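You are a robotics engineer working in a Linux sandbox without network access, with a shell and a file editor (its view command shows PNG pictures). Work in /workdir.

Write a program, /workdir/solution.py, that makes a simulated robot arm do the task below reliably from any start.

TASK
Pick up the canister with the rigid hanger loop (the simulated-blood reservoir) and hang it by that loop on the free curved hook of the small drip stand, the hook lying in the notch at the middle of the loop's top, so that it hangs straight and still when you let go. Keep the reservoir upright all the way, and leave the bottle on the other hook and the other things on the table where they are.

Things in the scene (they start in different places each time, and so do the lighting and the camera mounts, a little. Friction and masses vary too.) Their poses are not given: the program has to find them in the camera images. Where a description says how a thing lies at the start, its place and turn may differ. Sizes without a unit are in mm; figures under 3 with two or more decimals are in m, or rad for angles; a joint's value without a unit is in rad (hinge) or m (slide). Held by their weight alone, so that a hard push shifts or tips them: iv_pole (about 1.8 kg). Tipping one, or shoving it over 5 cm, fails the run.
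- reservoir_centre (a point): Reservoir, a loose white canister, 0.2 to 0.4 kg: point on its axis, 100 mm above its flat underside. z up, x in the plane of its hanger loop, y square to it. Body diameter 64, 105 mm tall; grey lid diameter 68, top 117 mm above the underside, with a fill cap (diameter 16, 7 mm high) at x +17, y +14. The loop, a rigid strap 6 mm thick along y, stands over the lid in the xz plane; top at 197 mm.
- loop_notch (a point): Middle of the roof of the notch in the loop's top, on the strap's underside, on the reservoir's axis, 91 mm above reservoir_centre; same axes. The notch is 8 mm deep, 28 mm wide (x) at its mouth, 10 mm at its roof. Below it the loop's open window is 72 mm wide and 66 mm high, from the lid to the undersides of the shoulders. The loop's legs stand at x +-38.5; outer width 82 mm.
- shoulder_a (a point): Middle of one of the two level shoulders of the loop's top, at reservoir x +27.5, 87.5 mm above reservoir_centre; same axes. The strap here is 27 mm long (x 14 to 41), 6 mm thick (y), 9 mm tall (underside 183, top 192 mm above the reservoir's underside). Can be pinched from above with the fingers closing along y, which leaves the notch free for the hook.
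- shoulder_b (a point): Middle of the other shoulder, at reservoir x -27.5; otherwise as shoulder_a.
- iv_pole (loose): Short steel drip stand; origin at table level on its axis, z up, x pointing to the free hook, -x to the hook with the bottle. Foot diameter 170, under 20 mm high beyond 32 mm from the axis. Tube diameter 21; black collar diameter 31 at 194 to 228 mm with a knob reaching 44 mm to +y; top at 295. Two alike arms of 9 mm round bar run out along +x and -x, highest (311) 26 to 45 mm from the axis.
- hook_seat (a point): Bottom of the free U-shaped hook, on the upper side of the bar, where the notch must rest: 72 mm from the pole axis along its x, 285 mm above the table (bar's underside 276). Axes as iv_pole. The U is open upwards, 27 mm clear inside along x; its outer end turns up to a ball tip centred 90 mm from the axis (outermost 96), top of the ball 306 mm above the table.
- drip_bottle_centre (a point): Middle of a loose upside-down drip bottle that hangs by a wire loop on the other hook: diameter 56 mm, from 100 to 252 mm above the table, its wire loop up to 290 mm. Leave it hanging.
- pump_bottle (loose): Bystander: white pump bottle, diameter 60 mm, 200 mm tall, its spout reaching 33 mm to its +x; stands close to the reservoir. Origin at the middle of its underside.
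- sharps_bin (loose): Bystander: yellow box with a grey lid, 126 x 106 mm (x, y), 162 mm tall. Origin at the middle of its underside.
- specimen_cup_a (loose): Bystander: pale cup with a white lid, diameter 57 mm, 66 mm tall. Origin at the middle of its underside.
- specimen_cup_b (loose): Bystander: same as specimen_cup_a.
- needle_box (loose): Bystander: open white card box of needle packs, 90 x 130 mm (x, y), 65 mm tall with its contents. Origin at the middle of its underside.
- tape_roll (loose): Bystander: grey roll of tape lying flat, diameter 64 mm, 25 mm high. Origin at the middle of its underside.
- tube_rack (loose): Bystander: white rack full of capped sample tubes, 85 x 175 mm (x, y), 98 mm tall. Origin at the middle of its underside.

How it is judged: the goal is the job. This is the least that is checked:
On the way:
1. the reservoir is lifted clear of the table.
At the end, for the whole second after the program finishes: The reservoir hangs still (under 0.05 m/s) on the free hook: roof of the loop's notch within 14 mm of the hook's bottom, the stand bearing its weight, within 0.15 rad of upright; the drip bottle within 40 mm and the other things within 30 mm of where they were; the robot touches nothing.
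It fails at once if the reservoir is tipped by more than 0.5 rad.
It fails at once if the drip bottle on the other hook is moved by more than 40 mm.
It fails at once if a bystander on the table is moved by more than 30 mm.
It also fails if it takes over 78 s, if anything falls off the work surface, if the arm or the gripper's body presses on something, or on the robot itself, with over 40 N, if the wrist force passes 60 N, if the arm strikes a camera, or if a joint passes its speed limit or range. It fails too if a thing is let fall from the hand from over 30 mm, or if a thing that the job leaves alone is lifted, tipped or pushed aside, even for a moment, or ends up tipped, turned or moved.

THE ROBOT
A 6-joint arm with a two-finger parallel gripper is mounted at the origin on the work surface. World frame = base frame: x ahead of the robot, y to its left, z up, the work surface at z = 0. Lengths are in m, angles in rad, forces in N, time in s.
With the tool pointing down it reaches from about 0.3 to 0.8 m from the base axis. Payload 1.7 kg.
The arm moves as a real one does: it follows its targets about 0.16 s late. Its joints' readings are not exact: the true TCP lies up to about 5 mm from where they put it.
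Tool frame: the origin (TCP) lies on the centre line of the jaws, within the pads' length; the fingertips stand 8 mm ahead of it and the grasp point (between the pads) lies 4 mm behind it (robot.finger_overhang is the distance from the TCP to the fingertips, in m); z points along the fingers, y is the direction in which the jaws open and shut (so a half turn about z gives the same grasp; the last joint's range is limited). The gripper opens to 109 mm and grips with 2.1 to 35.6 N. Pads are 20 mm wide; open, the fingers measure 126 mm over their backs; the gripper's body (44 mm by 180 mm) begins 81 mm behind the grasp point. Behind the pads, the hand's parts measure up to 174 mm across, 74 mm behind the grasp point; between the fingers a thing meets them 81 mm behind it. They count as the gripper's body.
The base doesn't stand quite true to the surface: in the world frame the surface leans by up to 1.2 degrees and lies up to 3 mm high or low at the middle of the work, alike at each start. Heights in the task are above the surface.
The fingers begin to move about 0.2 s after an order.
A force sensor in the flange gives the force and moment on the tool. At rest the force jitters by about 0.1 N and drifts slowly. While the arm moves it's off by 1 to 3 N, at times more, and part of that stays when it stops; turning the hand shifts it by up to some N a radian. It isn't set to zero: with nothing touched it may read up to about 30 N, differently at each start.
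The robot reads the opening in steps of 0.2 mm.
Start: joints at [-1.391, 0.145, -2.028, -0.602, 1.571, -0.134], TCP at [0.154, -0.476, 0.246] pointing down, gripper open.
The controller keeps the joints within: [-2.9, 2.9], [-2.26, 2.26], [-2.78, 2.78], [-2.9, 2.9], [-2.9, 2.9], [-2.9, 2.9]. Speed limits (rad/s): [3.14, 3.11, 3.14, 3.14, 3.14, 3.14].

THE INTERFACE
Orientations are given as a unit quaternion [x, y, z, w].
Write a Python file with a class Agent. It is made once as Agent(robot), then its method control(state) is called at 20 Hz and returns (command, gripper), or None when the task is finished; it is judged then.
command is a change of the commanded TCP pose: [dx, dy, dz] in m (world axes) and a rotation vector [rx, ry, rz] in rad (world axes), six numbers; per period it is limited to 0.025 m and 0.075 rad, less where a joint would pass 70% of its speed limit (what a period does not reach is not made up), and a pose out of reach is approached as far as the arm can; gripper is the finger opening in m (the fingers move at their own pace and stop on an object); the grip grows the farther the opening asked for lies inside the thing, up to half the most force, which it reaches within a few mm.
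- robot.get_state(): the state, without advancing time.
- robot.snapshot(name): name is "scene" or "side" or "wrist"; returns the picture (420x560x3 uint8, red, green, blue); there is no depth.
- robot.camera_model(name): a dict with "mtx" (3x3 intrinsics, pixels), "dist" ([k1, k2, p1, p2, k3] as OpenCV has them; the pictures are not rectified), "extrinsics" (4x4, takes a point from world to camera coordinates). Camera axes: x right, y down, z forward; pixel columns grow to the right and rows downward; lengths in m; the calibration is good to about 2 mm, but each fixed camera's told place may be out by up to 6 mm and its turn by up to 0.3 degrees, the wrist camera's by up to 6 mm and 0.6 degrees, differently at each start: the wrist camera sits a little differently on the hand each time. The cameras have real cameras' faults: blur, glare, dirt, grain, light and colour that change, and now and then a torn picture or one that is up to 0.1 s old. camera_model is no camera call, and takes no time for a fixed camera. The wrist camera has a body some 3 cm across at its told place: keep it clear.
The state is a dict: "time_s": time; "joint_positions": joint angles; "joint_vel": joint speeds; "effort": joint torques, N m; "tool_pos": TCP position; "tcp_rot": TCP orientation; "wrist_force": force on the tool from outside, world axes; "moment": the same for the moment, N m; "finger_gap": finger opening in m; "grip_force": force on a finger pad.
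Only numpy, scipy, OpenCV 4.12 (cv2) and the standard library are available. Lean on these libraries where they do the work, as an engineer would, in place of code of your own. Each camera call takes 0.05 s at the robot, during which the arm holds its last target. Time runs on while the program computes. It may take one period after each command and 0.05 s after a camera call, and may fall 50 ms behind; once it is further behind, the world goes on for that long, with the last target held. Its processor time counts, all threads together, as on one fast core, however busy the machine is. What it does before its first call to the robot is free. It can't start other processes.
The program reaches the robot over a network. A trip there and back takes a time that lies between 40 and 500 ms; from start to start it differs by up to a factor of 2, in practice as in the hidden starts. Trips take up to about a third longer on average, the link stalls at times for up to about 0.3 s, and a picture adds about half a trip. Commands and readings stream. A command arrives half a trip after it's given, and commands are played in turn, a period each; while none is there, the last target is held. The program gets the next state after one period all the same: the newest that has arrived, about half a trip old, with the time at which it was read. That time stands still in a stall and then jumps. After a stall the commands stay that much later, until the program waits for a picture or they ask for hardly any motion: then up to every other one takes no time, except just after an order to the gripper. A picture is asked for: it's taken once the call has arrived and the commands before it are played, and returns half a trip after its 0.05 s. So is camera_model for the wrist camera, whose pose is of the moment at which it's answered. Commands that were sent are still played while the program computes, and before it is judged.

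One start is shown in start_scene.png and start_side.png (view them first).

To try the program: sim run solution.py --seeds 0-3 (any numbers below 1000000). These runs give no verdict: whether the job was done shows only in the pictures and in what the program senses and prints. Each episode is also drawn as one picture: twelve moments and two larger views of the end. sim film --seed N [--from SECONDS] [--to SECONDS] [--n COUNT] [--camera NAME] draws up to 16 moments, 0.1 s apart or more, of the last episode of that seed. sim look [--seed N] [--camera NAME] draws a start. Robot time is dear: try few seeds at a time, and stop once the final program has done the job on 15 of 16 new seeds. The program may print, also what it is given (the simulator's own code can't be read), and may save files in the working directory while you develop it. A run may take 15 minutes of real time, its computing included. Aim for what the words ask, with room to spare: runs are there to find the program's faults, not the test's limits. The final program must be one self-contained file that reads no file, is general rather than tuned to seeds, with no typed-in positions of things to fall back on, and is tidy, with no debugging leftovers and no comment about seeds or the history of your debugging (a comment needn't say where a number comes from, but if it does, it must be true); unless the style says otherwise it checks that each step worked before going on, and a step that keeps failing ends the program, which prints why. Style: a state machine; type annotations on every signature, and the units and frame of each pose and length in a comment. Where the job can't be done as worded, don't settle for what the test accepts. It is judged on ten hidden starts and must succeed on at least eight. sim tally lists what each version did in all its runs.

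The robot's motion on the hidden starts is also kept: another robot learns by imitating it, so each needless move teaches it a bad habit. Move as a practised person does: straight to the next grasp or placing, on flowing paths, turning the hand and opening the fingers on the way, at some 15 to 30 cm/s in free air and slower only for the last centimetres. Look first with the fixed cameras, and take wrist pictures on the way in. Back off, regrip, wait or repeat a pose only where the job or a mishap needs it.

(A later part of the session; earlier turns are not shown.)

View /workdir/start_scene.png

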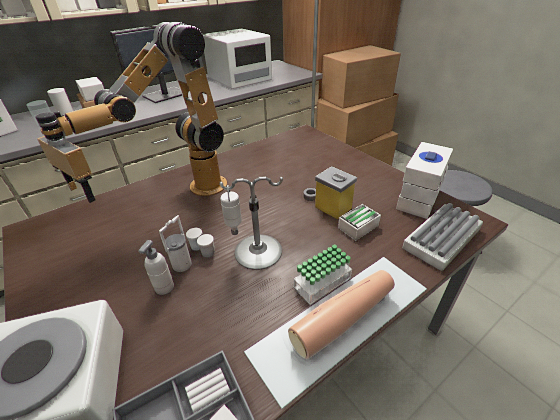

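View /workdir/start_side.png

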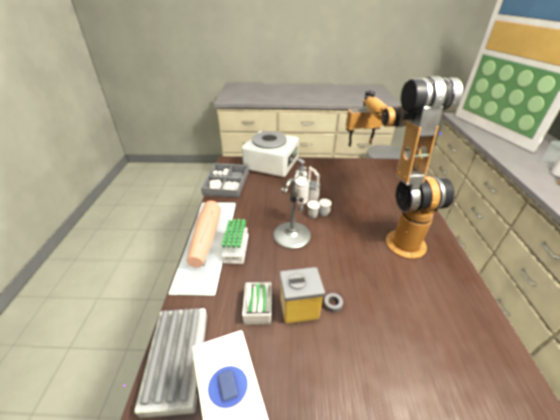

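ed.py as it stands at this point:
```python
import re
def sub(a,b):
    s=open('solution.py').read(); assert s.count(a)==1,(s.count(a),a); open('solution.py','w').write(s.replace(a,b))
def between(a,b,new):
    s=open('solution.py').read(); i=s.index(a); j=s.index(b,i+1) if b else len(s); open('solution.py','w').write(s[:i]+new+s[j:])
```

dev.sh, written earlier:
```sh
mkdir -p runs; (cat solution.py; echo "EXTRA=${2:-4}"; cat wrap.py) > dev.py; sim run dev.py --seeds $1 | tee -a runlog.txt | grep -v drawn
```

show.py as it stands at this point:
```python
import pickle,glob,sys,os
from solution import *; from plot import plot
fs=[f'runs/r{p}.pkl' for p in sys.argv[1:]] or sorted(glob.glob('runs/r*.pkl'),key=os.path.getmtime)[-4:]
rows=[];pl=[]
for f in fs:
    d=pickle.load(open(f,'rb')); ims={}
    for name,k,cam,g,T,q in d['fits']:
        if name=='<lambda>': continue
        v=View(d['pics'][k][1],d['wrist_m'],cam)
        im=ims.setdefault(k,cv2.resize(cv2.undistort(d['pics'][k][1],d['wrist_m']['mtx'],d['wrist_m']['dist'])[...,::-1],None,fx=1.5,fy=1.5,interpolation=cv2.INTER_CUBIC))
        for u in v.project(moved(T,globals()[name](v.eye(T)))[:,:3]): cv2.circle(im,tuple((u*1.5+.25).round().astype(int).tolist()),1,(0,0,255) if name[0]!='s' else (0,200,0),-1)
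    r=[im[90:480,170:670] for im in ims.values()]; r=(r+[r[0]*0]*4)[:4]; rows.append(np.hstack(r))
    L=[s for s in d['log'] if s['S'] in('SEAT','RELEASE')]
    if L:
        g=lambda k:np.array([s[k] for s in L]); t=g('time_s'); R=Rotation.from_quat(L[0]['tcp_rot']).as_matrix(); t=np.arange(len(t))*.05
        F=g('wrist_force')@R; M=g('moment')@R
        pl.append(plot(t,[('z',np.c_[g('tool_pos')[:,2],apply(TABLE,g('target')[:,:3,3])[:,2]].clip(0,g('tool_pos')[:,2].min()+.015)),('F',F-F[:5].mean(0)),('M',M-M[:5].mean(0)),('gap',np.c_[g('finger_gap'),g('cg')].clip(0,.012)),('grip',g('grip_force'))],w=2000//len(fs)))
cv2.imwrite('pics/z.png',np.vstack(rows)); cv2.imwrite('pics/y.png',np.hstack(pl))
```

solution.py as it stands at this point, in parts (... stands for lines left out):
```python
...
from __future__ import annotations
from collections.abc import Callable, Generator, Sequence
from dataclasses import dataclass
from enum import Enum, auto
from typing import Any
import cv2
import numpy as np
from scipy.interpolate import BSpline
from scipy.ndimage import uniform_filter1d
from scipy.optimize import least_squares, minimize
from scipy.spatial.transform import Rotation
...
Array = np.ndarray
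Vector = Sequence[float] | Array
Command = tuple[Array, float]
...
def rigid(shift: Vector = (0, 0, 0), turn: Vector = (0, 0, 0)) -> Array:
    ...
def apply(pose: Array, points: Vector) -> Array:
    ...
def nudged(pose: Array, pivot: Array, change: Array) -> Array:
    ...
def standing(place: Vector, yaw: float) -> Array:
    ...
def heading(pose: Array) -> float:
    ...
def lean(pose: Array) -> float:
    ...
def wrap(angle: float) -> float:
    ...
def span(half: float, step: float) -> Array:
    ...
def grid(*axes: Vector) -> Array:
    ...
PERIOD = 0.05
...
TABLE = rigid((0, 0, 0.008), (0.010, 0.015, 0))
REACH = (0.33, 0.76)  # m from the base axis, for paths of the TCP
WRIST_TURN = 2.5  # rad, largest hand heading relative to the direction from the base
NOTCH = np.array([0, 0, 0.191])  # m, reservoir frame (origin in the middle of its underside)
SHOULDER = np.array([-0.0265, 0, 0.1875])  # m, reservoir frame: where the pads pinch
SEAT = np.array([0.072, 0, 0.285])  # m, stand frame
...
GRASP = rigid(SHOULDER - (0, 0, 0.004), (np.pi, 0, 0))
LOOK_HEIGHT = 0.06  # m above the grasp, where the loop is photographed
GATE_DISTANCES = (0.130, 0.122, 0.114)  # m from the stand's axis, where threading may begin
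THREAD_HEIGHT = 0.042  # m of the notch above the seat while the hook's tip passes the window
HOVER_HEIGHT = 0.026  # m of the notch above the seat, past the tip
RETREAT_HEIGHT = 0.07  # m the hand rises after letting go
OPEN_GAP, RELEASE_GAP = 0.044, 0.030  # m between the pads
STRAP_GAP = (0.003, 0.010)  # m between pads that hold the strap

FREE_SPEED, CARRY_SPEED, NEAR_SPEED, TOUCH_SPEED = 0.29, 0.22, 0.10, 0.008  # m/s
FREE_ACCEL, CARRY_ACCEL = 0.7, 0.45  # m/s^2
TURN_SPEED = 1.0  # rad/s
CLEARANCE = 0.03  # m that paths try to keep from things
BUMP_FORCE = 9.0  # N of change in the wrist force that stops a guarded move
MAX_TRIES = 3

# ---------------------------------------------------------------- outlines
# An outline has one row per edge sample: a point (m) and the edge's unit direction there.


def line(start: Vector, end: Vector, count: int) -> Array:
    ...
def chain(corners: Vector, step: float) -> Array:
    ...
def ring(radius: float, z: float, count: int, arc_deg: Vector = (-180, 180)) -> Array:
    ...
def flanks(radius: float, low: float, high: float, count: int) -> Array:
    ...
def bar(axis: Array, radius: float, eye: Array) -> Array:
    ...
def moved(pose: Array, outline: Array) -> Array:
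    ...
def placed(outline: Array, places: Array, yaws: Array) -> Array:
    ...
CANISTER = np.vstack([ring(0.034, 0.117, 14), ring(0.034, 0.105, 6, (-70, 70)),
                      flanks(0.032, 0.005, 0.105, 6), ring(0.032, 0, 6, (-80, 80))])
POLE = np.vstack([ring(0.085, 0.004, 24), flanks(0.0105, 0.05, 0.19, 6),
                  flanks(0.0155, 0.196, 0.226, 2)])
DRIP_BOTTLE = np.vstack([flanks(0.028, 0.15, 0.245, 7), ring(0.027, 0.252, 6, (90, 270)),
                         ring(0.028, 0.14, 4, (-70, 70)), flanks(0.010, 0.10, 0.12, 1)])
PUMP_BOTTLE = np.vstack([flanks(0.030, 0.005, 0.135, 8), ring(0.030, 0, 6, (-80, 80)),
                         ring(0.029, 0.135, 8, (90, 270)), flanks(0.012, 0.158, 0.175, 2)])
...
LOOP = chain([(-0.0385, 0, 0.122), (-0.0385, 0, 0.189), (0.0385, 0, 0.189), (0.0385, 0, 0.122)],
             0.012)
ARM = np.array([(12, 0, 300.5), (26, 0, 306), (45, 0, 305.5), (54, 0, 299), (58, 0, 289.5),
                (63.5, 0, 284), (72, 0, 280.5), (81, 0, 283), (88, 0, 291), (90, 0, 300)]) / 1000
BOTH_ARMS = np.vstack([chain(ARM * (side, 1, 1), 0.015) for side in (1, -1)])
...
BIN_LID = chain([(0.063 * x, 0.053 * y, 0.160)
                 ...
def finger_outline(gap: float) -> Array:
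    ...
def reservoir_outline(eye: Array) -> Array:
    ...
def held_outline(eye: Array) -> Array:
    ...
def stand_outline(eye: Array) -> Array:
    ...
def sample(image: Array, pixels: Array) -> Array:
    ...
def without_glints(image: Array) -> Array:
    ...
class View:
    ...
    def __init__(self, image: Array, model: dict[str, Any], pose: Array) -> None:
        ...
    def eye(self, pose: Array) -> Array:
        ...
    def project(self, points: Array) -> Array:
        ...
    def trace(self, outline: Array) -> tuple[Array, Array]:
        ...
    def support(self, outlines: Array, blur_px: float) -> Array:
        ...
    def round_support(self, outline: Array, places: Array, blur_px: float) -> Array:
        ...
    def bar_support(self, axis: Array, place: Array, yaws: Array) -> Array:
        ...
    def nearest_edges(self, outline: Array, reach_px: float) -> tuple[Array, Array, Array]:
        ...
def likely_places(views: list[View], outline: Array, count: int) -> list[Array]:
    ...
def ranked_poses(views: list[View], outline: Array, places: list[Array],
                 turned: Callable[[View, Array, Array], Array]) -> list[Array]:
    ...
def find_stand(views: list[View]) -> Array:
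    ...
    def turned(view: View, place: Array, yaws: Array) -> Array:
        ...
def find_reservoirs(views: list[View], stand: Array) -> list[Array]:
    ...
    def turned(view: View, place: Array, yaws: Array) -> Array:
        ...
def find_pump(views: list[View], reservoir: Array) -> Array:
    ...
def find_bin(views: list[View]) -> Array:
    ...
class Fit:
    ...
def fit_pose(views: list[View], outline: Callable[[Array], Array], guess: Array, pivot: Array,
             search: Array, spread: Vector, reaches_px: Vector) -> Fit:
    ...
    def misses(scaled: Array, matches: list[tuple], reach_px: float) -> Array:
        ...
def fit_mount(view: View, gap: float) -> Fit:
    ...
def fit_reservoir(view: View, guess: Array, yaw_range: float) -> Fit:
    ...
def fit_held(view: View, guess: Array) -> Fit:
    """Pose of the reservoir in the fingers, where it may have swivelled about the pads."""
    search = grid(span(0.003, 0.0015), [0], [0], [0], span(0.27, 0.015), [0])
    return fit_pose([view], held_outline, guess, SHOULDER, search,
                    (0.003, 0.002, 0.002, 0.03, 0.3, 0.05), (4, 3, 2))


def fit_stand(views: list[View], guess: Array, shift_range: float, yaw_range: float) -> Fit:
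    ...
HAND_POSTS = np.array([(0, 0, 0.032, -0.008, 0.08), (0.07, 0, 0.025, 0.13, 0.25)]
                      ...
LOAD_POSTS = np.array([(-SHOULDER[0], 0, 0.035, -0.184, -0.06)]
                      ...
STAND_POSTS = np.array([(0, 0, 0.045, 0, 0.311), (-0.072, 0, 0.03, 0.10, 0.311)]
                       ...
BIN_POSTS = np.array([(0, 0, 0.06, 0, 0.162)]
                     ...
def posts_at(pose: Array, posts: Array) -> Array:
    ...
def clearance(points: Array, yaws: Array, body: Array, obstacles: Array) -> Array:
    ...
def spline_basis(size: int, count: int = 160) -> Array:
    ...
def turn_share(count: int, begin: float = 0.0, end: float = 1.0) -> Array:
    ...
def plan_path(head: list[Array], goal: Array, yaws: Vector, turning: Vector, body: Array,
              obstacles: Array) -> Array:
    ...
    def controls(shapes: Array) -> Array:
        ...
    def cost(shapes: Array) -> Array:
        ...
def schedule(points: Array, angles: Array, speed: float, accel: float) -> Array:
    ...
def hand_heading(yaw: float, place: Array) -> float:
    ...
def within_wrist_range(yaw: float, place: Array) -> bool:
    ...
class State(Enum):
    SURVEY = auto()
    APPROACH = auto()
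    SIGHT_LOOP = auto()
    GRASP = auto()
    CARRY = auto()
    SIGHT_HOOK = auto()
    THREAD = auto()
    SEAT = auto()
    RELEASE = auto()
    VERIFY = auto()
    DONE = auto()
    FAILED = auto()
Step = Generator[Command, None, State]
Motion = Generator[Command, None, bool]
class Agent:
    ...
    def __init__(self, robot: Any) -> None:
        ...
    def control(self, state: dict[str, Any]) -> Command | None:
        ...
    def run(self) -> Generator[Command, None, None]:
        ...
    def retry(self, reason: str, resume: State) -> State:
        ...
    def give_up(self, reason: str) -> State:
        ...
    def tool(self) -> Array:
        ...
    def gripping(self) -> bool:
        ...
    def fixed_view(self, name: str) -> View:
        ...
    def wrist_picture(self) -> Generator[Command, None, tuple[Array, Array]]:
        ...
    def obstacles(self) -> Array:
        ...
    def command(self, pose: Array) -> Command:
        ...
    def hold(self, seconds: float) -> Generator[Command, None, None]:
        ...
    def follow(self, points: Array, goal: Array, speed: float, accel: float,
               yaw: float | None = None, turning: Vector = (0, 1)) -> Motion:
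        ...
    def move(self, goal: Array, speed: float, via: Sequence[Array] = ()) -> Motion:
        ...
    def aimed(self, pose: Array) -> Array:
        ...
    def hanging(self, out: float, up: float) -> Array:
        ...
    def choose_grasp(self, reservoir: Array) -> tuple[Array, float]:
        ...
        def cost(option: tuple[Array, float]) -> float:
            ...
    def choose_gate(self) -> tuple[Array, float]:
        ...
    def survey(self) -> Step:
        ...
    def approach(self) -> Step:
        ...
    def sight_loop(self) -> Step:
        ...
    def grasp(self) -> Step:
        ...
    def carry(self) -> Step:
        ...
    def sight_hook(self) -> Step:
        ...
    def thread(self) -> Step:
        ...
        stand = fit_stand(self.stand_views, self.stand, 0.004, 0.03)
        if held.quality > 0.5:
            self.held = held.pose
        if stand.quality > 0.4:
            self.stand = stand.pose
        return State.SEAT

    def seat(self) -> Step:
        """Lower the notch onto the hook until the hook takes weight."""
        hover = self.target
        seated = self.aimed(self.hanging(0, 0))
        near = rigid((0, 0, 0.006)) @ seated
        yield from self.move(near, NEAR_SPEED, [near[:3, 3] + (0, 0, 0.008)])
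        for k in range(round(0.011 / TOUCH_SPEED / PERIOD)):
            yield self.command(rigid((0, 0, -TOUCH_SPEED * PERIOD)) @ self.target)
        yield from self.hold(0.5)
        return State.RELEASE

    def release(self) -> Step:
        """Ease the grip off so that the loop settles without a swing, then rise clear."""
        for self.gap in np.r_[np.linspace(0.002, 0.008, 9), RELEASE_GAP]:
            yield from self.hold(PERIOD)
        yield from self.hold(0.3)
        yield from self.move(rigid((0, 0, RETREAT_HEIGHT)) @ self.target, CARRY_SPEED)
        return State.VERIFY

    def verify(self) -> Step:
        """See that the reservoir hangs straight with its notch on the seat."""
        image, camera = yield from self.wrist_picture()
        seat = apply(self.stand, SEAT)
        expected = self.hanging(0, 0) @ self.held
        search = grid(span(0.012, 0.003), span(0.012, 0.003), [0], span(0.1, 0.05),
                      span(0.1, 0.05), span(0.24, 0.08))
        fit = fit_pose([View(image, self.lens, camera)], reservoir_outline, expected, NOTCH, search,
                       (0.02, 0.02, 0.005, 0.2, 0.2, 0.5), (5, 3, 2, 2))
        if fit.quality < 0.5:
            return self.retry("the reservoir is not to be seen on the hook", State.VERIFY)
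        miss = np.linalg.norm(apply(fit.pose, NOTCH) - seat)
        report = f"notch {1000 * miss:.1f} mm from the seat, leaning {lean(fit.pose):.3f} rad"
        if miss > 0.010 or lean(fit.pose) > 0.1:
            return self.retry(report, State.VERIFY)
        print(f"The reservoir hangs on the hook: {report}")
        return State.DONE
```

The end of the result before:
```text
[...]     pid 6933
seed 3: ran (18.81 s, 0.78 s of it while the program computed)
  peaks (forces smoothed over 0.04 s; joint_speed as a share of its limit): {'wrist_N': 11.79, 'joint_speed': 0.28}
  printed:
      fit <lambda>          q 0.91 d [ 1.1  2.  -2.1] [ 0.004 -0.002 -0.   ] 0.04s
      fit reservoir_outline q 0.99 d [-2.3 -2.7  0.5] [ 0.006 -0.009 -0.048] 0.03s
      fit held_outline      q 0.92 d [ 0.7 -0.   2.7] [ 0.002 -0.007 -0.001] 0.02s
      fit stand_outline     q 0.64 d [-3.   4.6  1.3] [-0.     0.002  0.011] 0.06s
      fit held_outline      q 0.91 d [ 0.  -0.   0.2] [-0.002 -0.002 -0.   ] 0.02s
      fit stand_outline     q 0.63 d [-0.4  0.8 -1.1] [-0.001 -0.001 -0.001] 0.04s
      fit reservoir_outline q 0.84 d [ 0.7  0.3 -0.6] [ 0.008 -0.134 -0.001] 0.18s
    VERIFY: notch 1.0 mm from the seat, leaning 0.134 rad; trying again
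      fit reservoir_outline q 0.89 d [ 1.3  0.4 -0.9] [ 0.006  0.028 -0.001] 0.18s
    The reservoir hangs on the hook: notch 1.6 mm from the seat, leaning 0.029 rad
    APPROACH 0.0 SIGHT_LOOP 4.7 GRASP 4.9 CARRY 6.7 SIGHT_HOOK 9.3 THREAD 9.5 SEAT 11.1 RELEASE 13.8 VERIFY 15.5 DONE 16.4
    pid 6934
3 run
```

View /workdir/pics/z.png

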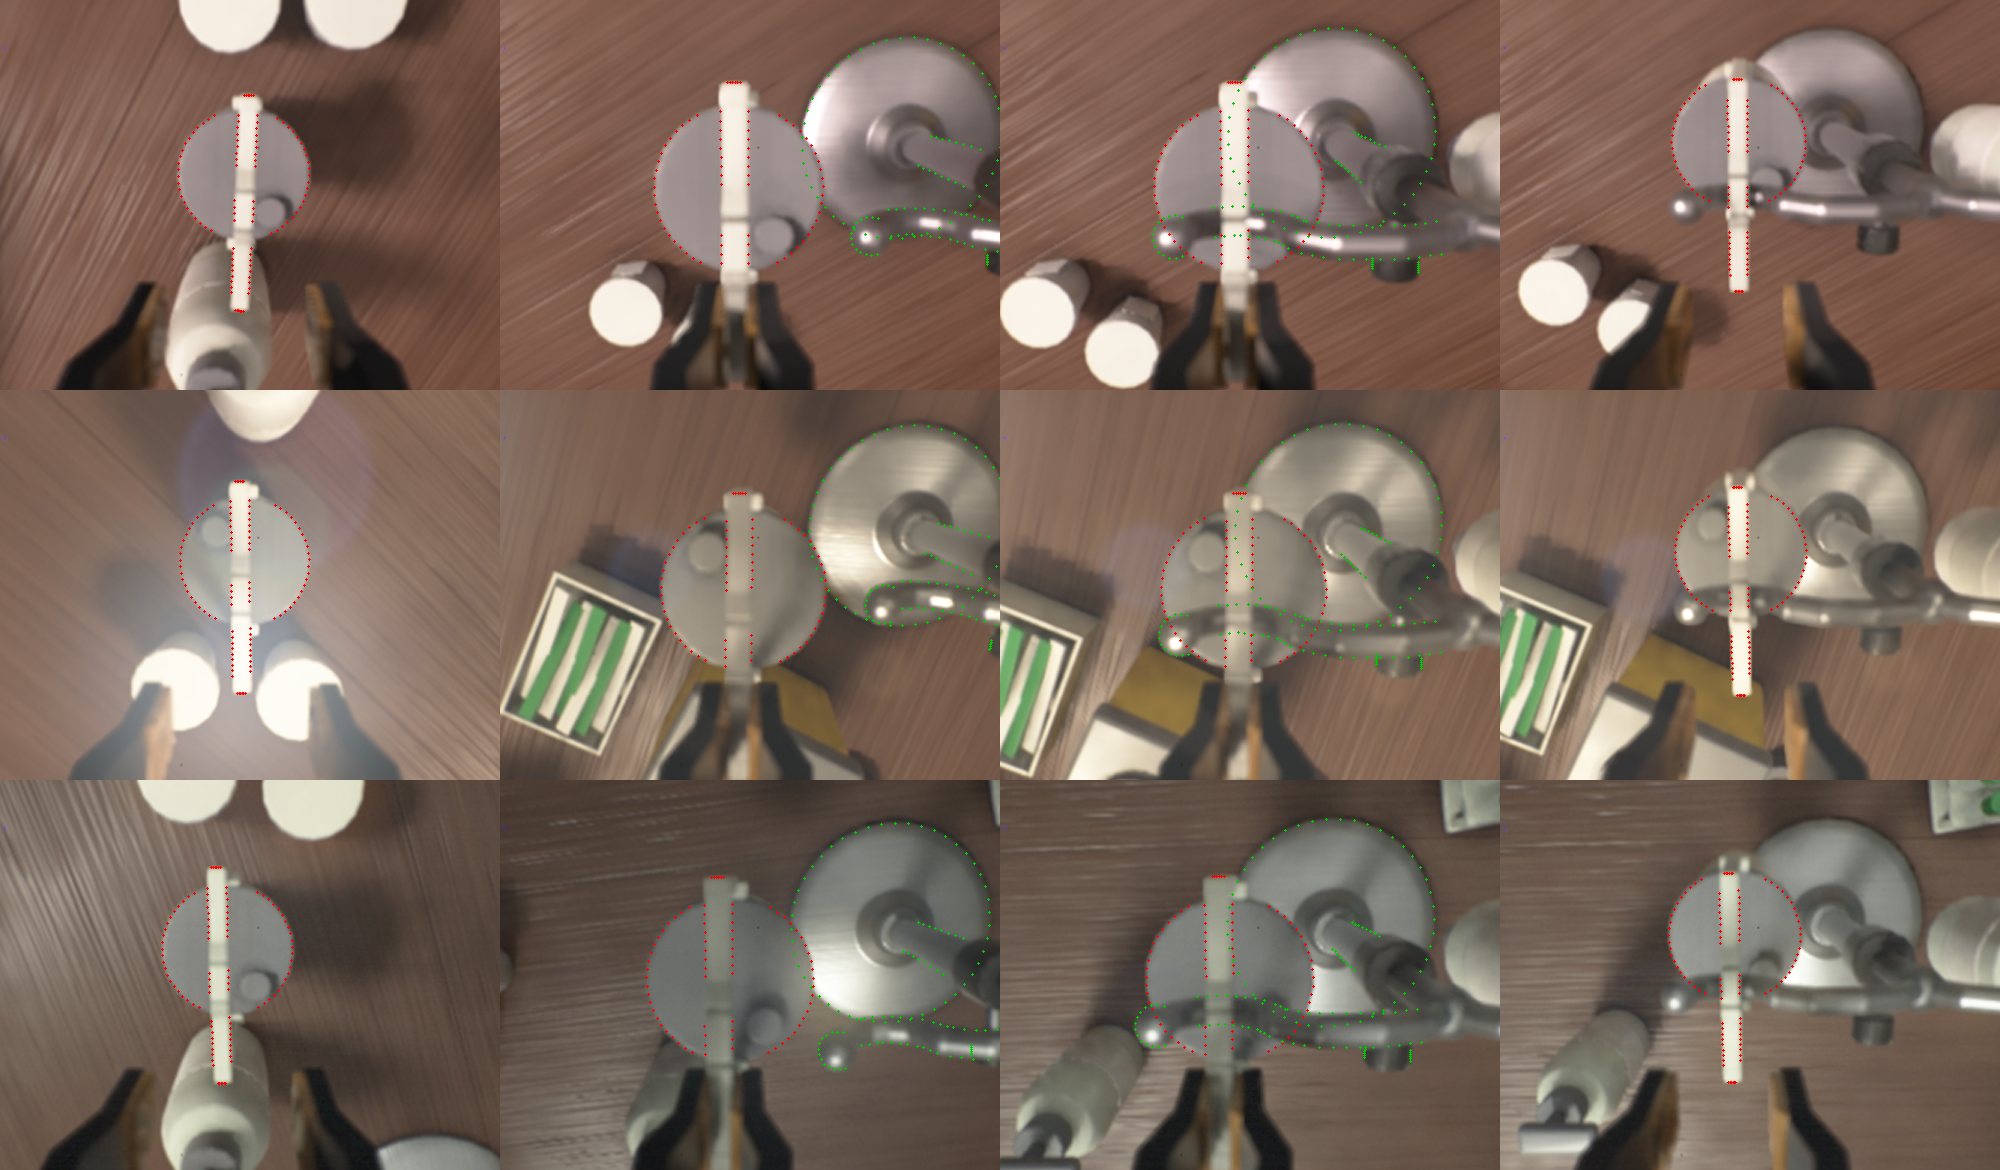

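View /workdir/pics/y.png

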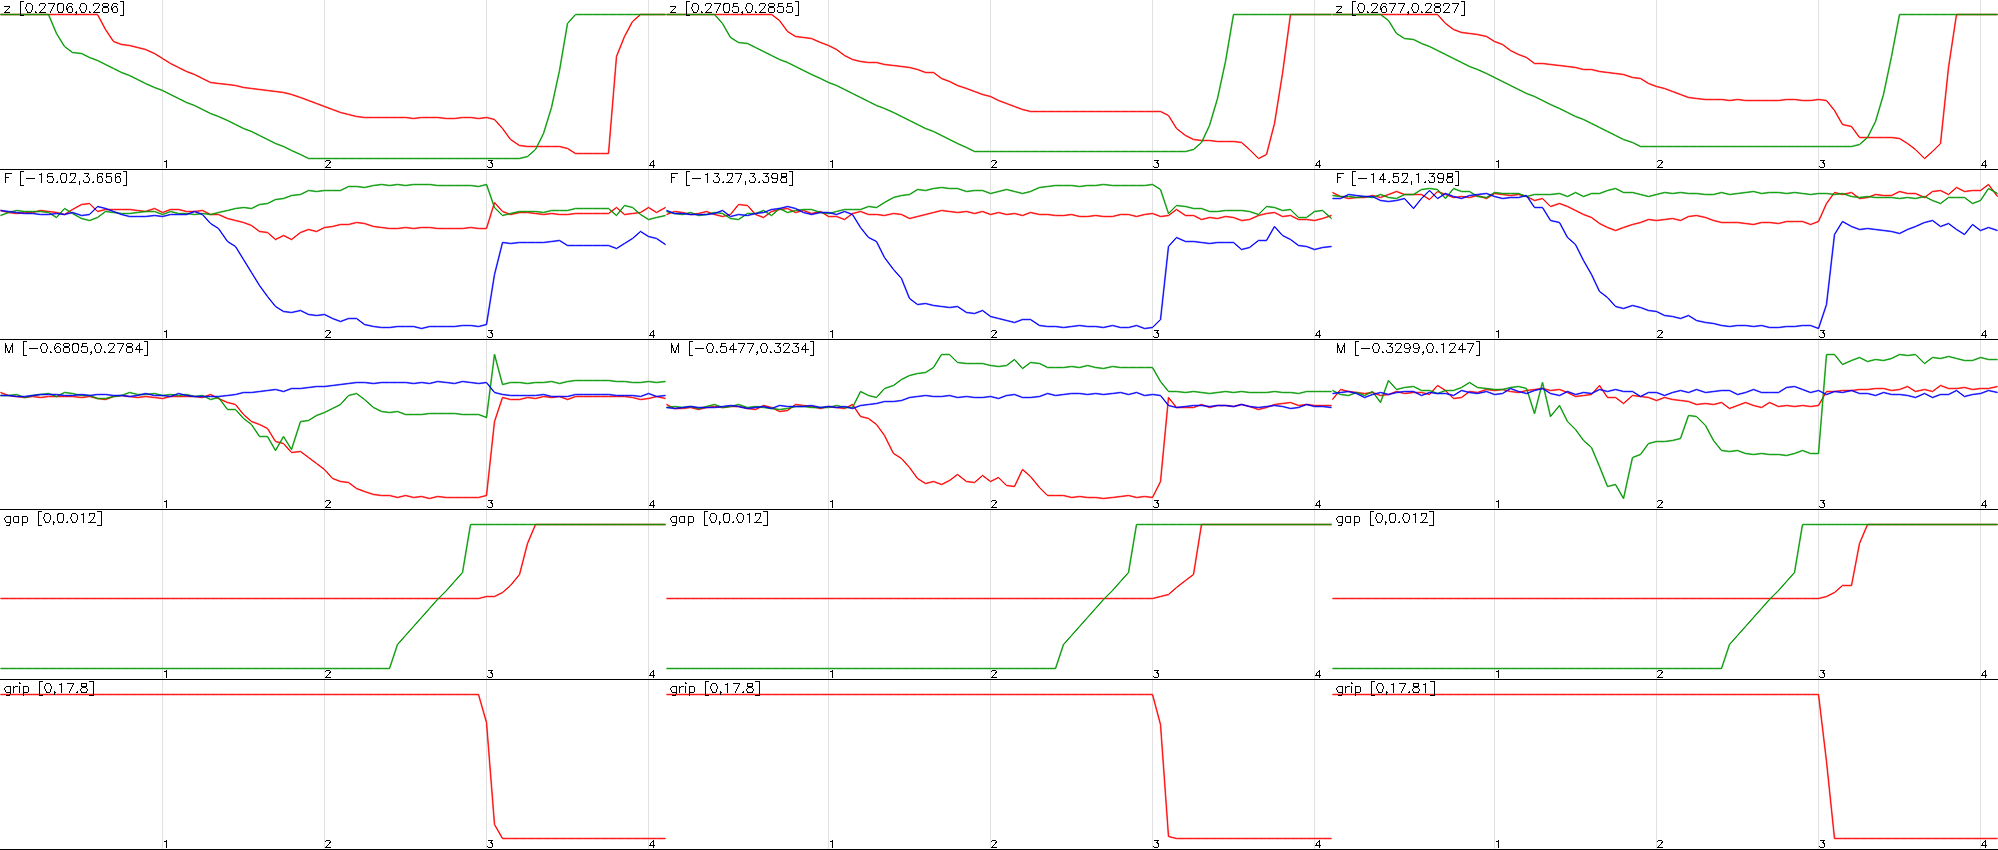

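```bash
cd /workdir; python3 - <<'E'
from ed import *
between("    def seat(self)","    def verify",'''    def seat(self) -> Step:
        """Lower the notch onto the hook until the hook takes the weight."""
        hover = self.target
        seated = self.hanging(0, 0)
        near = self.aimed(self.hanging(0, TOUCH_RANGE))
        forces = [self.reading["wrist_force"][2]]
        if (yield from self.move(near, NEAR_SPEED, [near[:3, 3] + (0, 0, 0.008)])):
            for _ in range(round(5.0 / PERIOD)):
                height = self.tool()[2, 3]
                forces.append(self.reading["wrist_force"][2])
                borne = np.mean(forces[-2:]) - np.median(forces[:max(1, len(forces) - 3)])
                if borne > TOUCH_FORCE or height < seated[2, 3] - 2 * TOUCH_RANGE:
                    break
                # The target never leads the arm by much, which bounds the force on a late reading.
                drop = np.clip(self.target[2, 3] - height + TOUCH_LEAD, 0, TOUCH_SPEED * PERIOD)
                yield self.command(rigid((0, 0, -drop)) @ self.target)
            print("touch", round(1000 * (height - seated[2, 3]), 1), round(borne, 1))
            if borne > TOUCH_FORCE and abs(height - seated[2, 3]) < 0.006:
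                yield self.command(rigid((0, 0, height - 0.0008 - self.target[2, 3])) @ self.target)
                yield from self.hold(0.6)
                return State.RELEASE
        yield from self.move(hover, NEAR_SPEED)
        return self.retry("the hook did not take the weight at the seat's height", State.SEAT)

    def release(self) -> Step:
        """Let go and rise clear."""
        self.gap = RELEASE_GAP
        yield from self.hold(0.3)
        yield from self.move(rigid((0, 0, RETREAT_HEIGHT)) @ self.target, CARRY_SPEED)
        return State.VERIFY

''')
sub("MAX_TRIES = 3","""TOUCH_RANGE = 0.004  # m above the seat from which the hand feels its way down
TOUCH_LEAD = 0.0035  # m that the target may lie below the hand while it does
TOUCH_FORCE = 2.0  # N that tell that the hook bears
MAX_TRIES = 3""")
sub("(0.003, 0.002, 0.002, 0.03, 0.3, 0.05)","(0.003, 0.002, 0.0002, 0.03, 0.3, 0.05)")
E
cat > sw.py <<'E'
import pickle,glob,sys,os
from solution import *
np.set_printoptions(precision=3,suppress=True,linewidth=200)
for f in sorted(glob.glob('runs/r*.pkl'),key=os.path.getmtime)[-int(sys.argv[1]):]:
    d=pickle.load(open(f,'rb')); a=Agent(None)
    for k in 'stand held mount hang_turn'.split(): setattr(a,k,d[k])
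    R=[s['time_s'] for s in d['log'] if s['S']=='RELEASE']
    if not R: continue
    o=[]
    for n,im,st in d['pics']:
        if n!='wrist' or st['time_s']<R[0]: continue
        a.reading=st; e=a.hanging(0,0)@a.held
        fit=fit_pose([View(im,d['wrist_m'],a.tool()@a.mount)],reservoir_outline,e,NOTCH,grid(span(.003,.003),span(.003,.003),[0],span(.1,.05),span(.15,.03),span(.08,.08)),(0.02,0.02,0.005,0.2,0.2,0.5),(5,3,2,2))
        o.append(np.r_[st['time_s']-R[0],Rotation.from_matrix((np.linalg.inv(e)@fit.pose)[:3,:3]).as_rotvec(),fit.quality])
    o=np.array(o); print(f,'t',o[:,0].round(1),'roll',o[:,1],'pitch',o[:,2],'yaw',o[:,3],'q',o[:,4].min().round(2))
E
python3 sw.py 3; bash dev.sh 4-7; python3 sw.py 4; python3 show.py
```

View /workdir/pics/z.png

View /workdir/pics/y.png

```text
runs/r6934.pkl t [2.2 2.7 3.  3.2 3.3 3.5] roll [0.007 0.006 0.006 0.    0.003 0.005] pitch [-0.135  0.028 -0.102  0.056  0.137  0.023] yaw [-0.001 -0.001  0.001 -0.001 -0.002 -0.004] q 0.82
runs/r6933.pkl t [2.2 2.5 2.8 2.9 3.2] roll [ 0.015 -0.004  0.011  0.005 -0.006] pitch [-0.083  0.042  0.138 -0.143  0.002] yaw [0.022 0.025 0.027 0.02  0.023] q 0.72
runs/r6931.pkl t [2.2 2.8 3.1 3.3 3.5 3.7] roll [ 0.005  0.    -0.009 -0.006 -0.001 -0.001] pitch [-0.118  0.034 -0.054  0.128  0.073 -0.115] yaw [0.009 0.001 0.003 0.004 0.006 0.004] q 0.82
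seed 4: ran (19.3 s, 0.7 s of it while the program computed)
  peaks (forces smoothed over 0.04 s; joint_speed as a share of its limit): {'wrist_N': 6.42, 'joint_speed': 0.34}
  printed:
      fit <lambda>          q 0.93 d [1.9 1.6 4.8] [-0.    -0.001 -0.001] 0.04s
      fit reservoir_outline q 0.90 d [-6.2  5.7  1.5] [ 0.005 -0.007  0.022] 0.04s
      fit held_outline      q 0.93 d [ 1.5 -0.2  2. ] [ 0.002 -0.002  0.009] 0.02s
      fit stand_outline     q 0.60 d [ 4.5  4.5 -1.1] [0.006 0.003 0.059] 0.05s
      fit held_outline      q 0.87 d [-0.   0.2  0.1] [-0.001 -0.001 -0.003] 0.02s
      fit stand_outline     q 0.62 d [-0.3  0.6 -0.9] [-0.002 -0.001 -0.002] 0.06s
    touch 2.7 2.9
      fit reservoir_outline q 0.89 d [0.1 0.7 2.8] [-0.001  0.005 -0.006] 0.13s
    The reservoir hangs on the hook: notch 2.9 mm from the seat, leaning 0.006 rad
    APPROACH 0.0 SIGHT_LOOP 4.7 GRASP 4.9 CARRY 7.0 SIGHT_HOOK 10.9 THREAD 11.1 SEAT 12.8 RELEASE 14.9 VERIFY 16.1 DONE 16.4
    pid 10976
seed 5: ran (16.92 s, 0.52 s of it while the program computed)
  peaks (forces smoothed over 0.04 s; joint_speed as a share of its limit): {'wrist_N': 4.42, 'joint_speed': 0.32}
  printed:
      fit <lambda>          q 0.94 d [4.2 3.1 2. ] [-0.001  0.005  0.006] 0.04s
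      fit reservoir_outline q 0.99 d [ 0.7  1.7 -1. ] [0.001 0.004 0.06 ] 0.04s
      fit held_outline      q 0.82 d [-0.9 -0.2  2.9] [ 0.001  0.002 -0.003] 0.02s
      fit stand_outline     q 0.54 d [-0.9  1.1  0. ] [0.002 0.002 0.021] 0.07s
      fit held_outline      q 0.71 d [ 0.   0.  -0.1] [0.    0.001 0.003] 0.02s
      fit stand_outline     q 0.57 d [-0.1 -0.4 -0.6] [ 0.001 -0.002  0.006] 0.04s
    touch 3.5 2.3
      fit reservoir_outline q 0.80 d [0.2 0.3 1.1] [ 0.004  0.01  -0.002] 0.17s
    The reservoir hangs on the hook: notch 1.2 mm from the seat, leaning 0.010 rad
    APPROACH 0.0 SIGHT_LOOP 3.6 GRASP 3.8 CARRY 5.6 SIGHT_HOOK 9.3 THREAD 9.6 SEAT 11.2 RELEASE 12.8 VERIFY 14.0 DONE 14.3
    pid 10977
seed 6: ran (17.04 s, 0.72 s of it while the program computed)
  peaks (forces smoothed over 0.04 s; joint_speed as a share of its limit): {'wrist_N': 5.74, 'joint_speed': 0.33}
  printed:
      fit <lambda>          q 0.87 d [ 0.4  3.2 -4. ] [ 0.001 -0.001 -0.001] 0.06s
      fit reservoir_outline q 0.96 d [ 3.9 -1.4 -1.3] [-0.001  0.001 -0.039] 0.04s
      fit held_outline      q 0.84 d [ 0.4 -0.   0.9] [ 0.004  0.012 -0.001] 0.02s
      fit stand_outline     q 0.61 d [-3.1 -3.1 -0.5] [ 0.005 -0.001  0.022] 0.07s
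      fit held_outline      q 0.88 d [-0.  -0.1  0.1] [-0.001 -0.006  0.002] 0.02s
      fit stand_outline     q 0.61 d [ 0.1 -0.2  0.1] [ 0.001 -0.001  0.004] 0.03s
    touch 0.8 2.5
      fit reservoir_outline q 0.90 d [0.2 0.7 0.8] [ 0.006  0.017 -0.004] 0.13s
    The reservoir hangs on the hook: notch 1.1 mm from the seat, leaning 0.018 rad
    APPROACH 0.0 SIGHT_LOOP 3.5 GRASP 3.8 CARRY 5.8 SIGHT_HOOK 8.1 THREAD 8.4 SEAT 10.1 RELEASE 12.6 VERIFY 13.8 DONE 14.1
    pid 10981
seed 7: ran (18.62 s, 0.69 s of it while the program computed)
  peaks (forces smoothed over 0.04 s; joint_speed as a share of its limit): {'wrist_N': 6.37, 'joint_speed': 0.29}
  printed:
      fit <lambda>          q 0.94 d [ 0.8 -0.5 -1. ] [ 0.001 -0.003 -0.004] 0.03s
      fit reservoir_outline q 0.93 d [ 4.4 -3.7  3.2] [ 0.001 -0.008 -0.027] 0.04s
      fit held_outline      q 0.99 d [-0.1 -0.2  2.4] [-0.007 -0.007 -0.001] 0.02s
      fit stand_outline     q 0.55 d [ 2.6 -6.3 -0.4] [-0.006 -0.002 -0.011] 0.07s
      fit held_outline      q 0.87 d [ 0.   0.  -0.1] [-0.005  0.003 -0.   ] 0.02s
      fit stand_outline     q 0.56 d [-0.   0.3 -0.6] [ 0.    -0.     0.003] 0.04s
    touch 2.3 2.9
      fit reservoir_outline q 0.82 d [ 0.3 -0.4  0.7] [-0.01   0.014 -0.001] 0.13s
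    The reservoir hangs on the hook: notch 0.8 mm from the seat, leaning 0.017 rad
    APPROACH 0.0 SIGHT_LOOP 5.0 GRASP 5.3 CARRY 7.1 SIGHT_HOOK 10.9 THREAD 11.2 SEAT 12.8 RELEASE 14.7 VERIFY 15.9 DONE 16.2
    pid 10984
4 run
runs/r10977.pkl t [1.7 2.  2.2 2.3 2.6] roll [0.004 0.001 0.005 0.006 0.004] pitch [0.01  0.006 0.009 0.01  0.01 ] yaw [-0.002  0.001  0.003  0.005  0.007] q 0.8
runs/r10981.pkl t [1.7 2.  2.4 2.6 2.8] roll [0.006 0.007 0.005 0.005 0.006] pitch [ 0.016 -0.009  0.008 -0.006 -0.009] yaw [-0.005 -0.004 -0.005 -0.008 -0.003] q 0.88
runs/r10976.pkl t [1.7 2.1 2.3 2.5 2.8] roll [-0.001  0.001 -0.    -0.     0.001] pitch [ 0.005 -0.007  0.     0.005 -0.005] yaw [-0.006 -0.005 -0.005 -0.005 -0.005] q 0.86
runs/r10984.pkl t [1.6 1.9 2.  2.2 2.4] roll [-0.011 -0.007 -0.013 -0.017 -0.009] pitch [ 0.014 -0.009 -0.004  0.017  0.012] yaw [-0.001  0.002 -0.     0.001  0.   ] q 0.81
```

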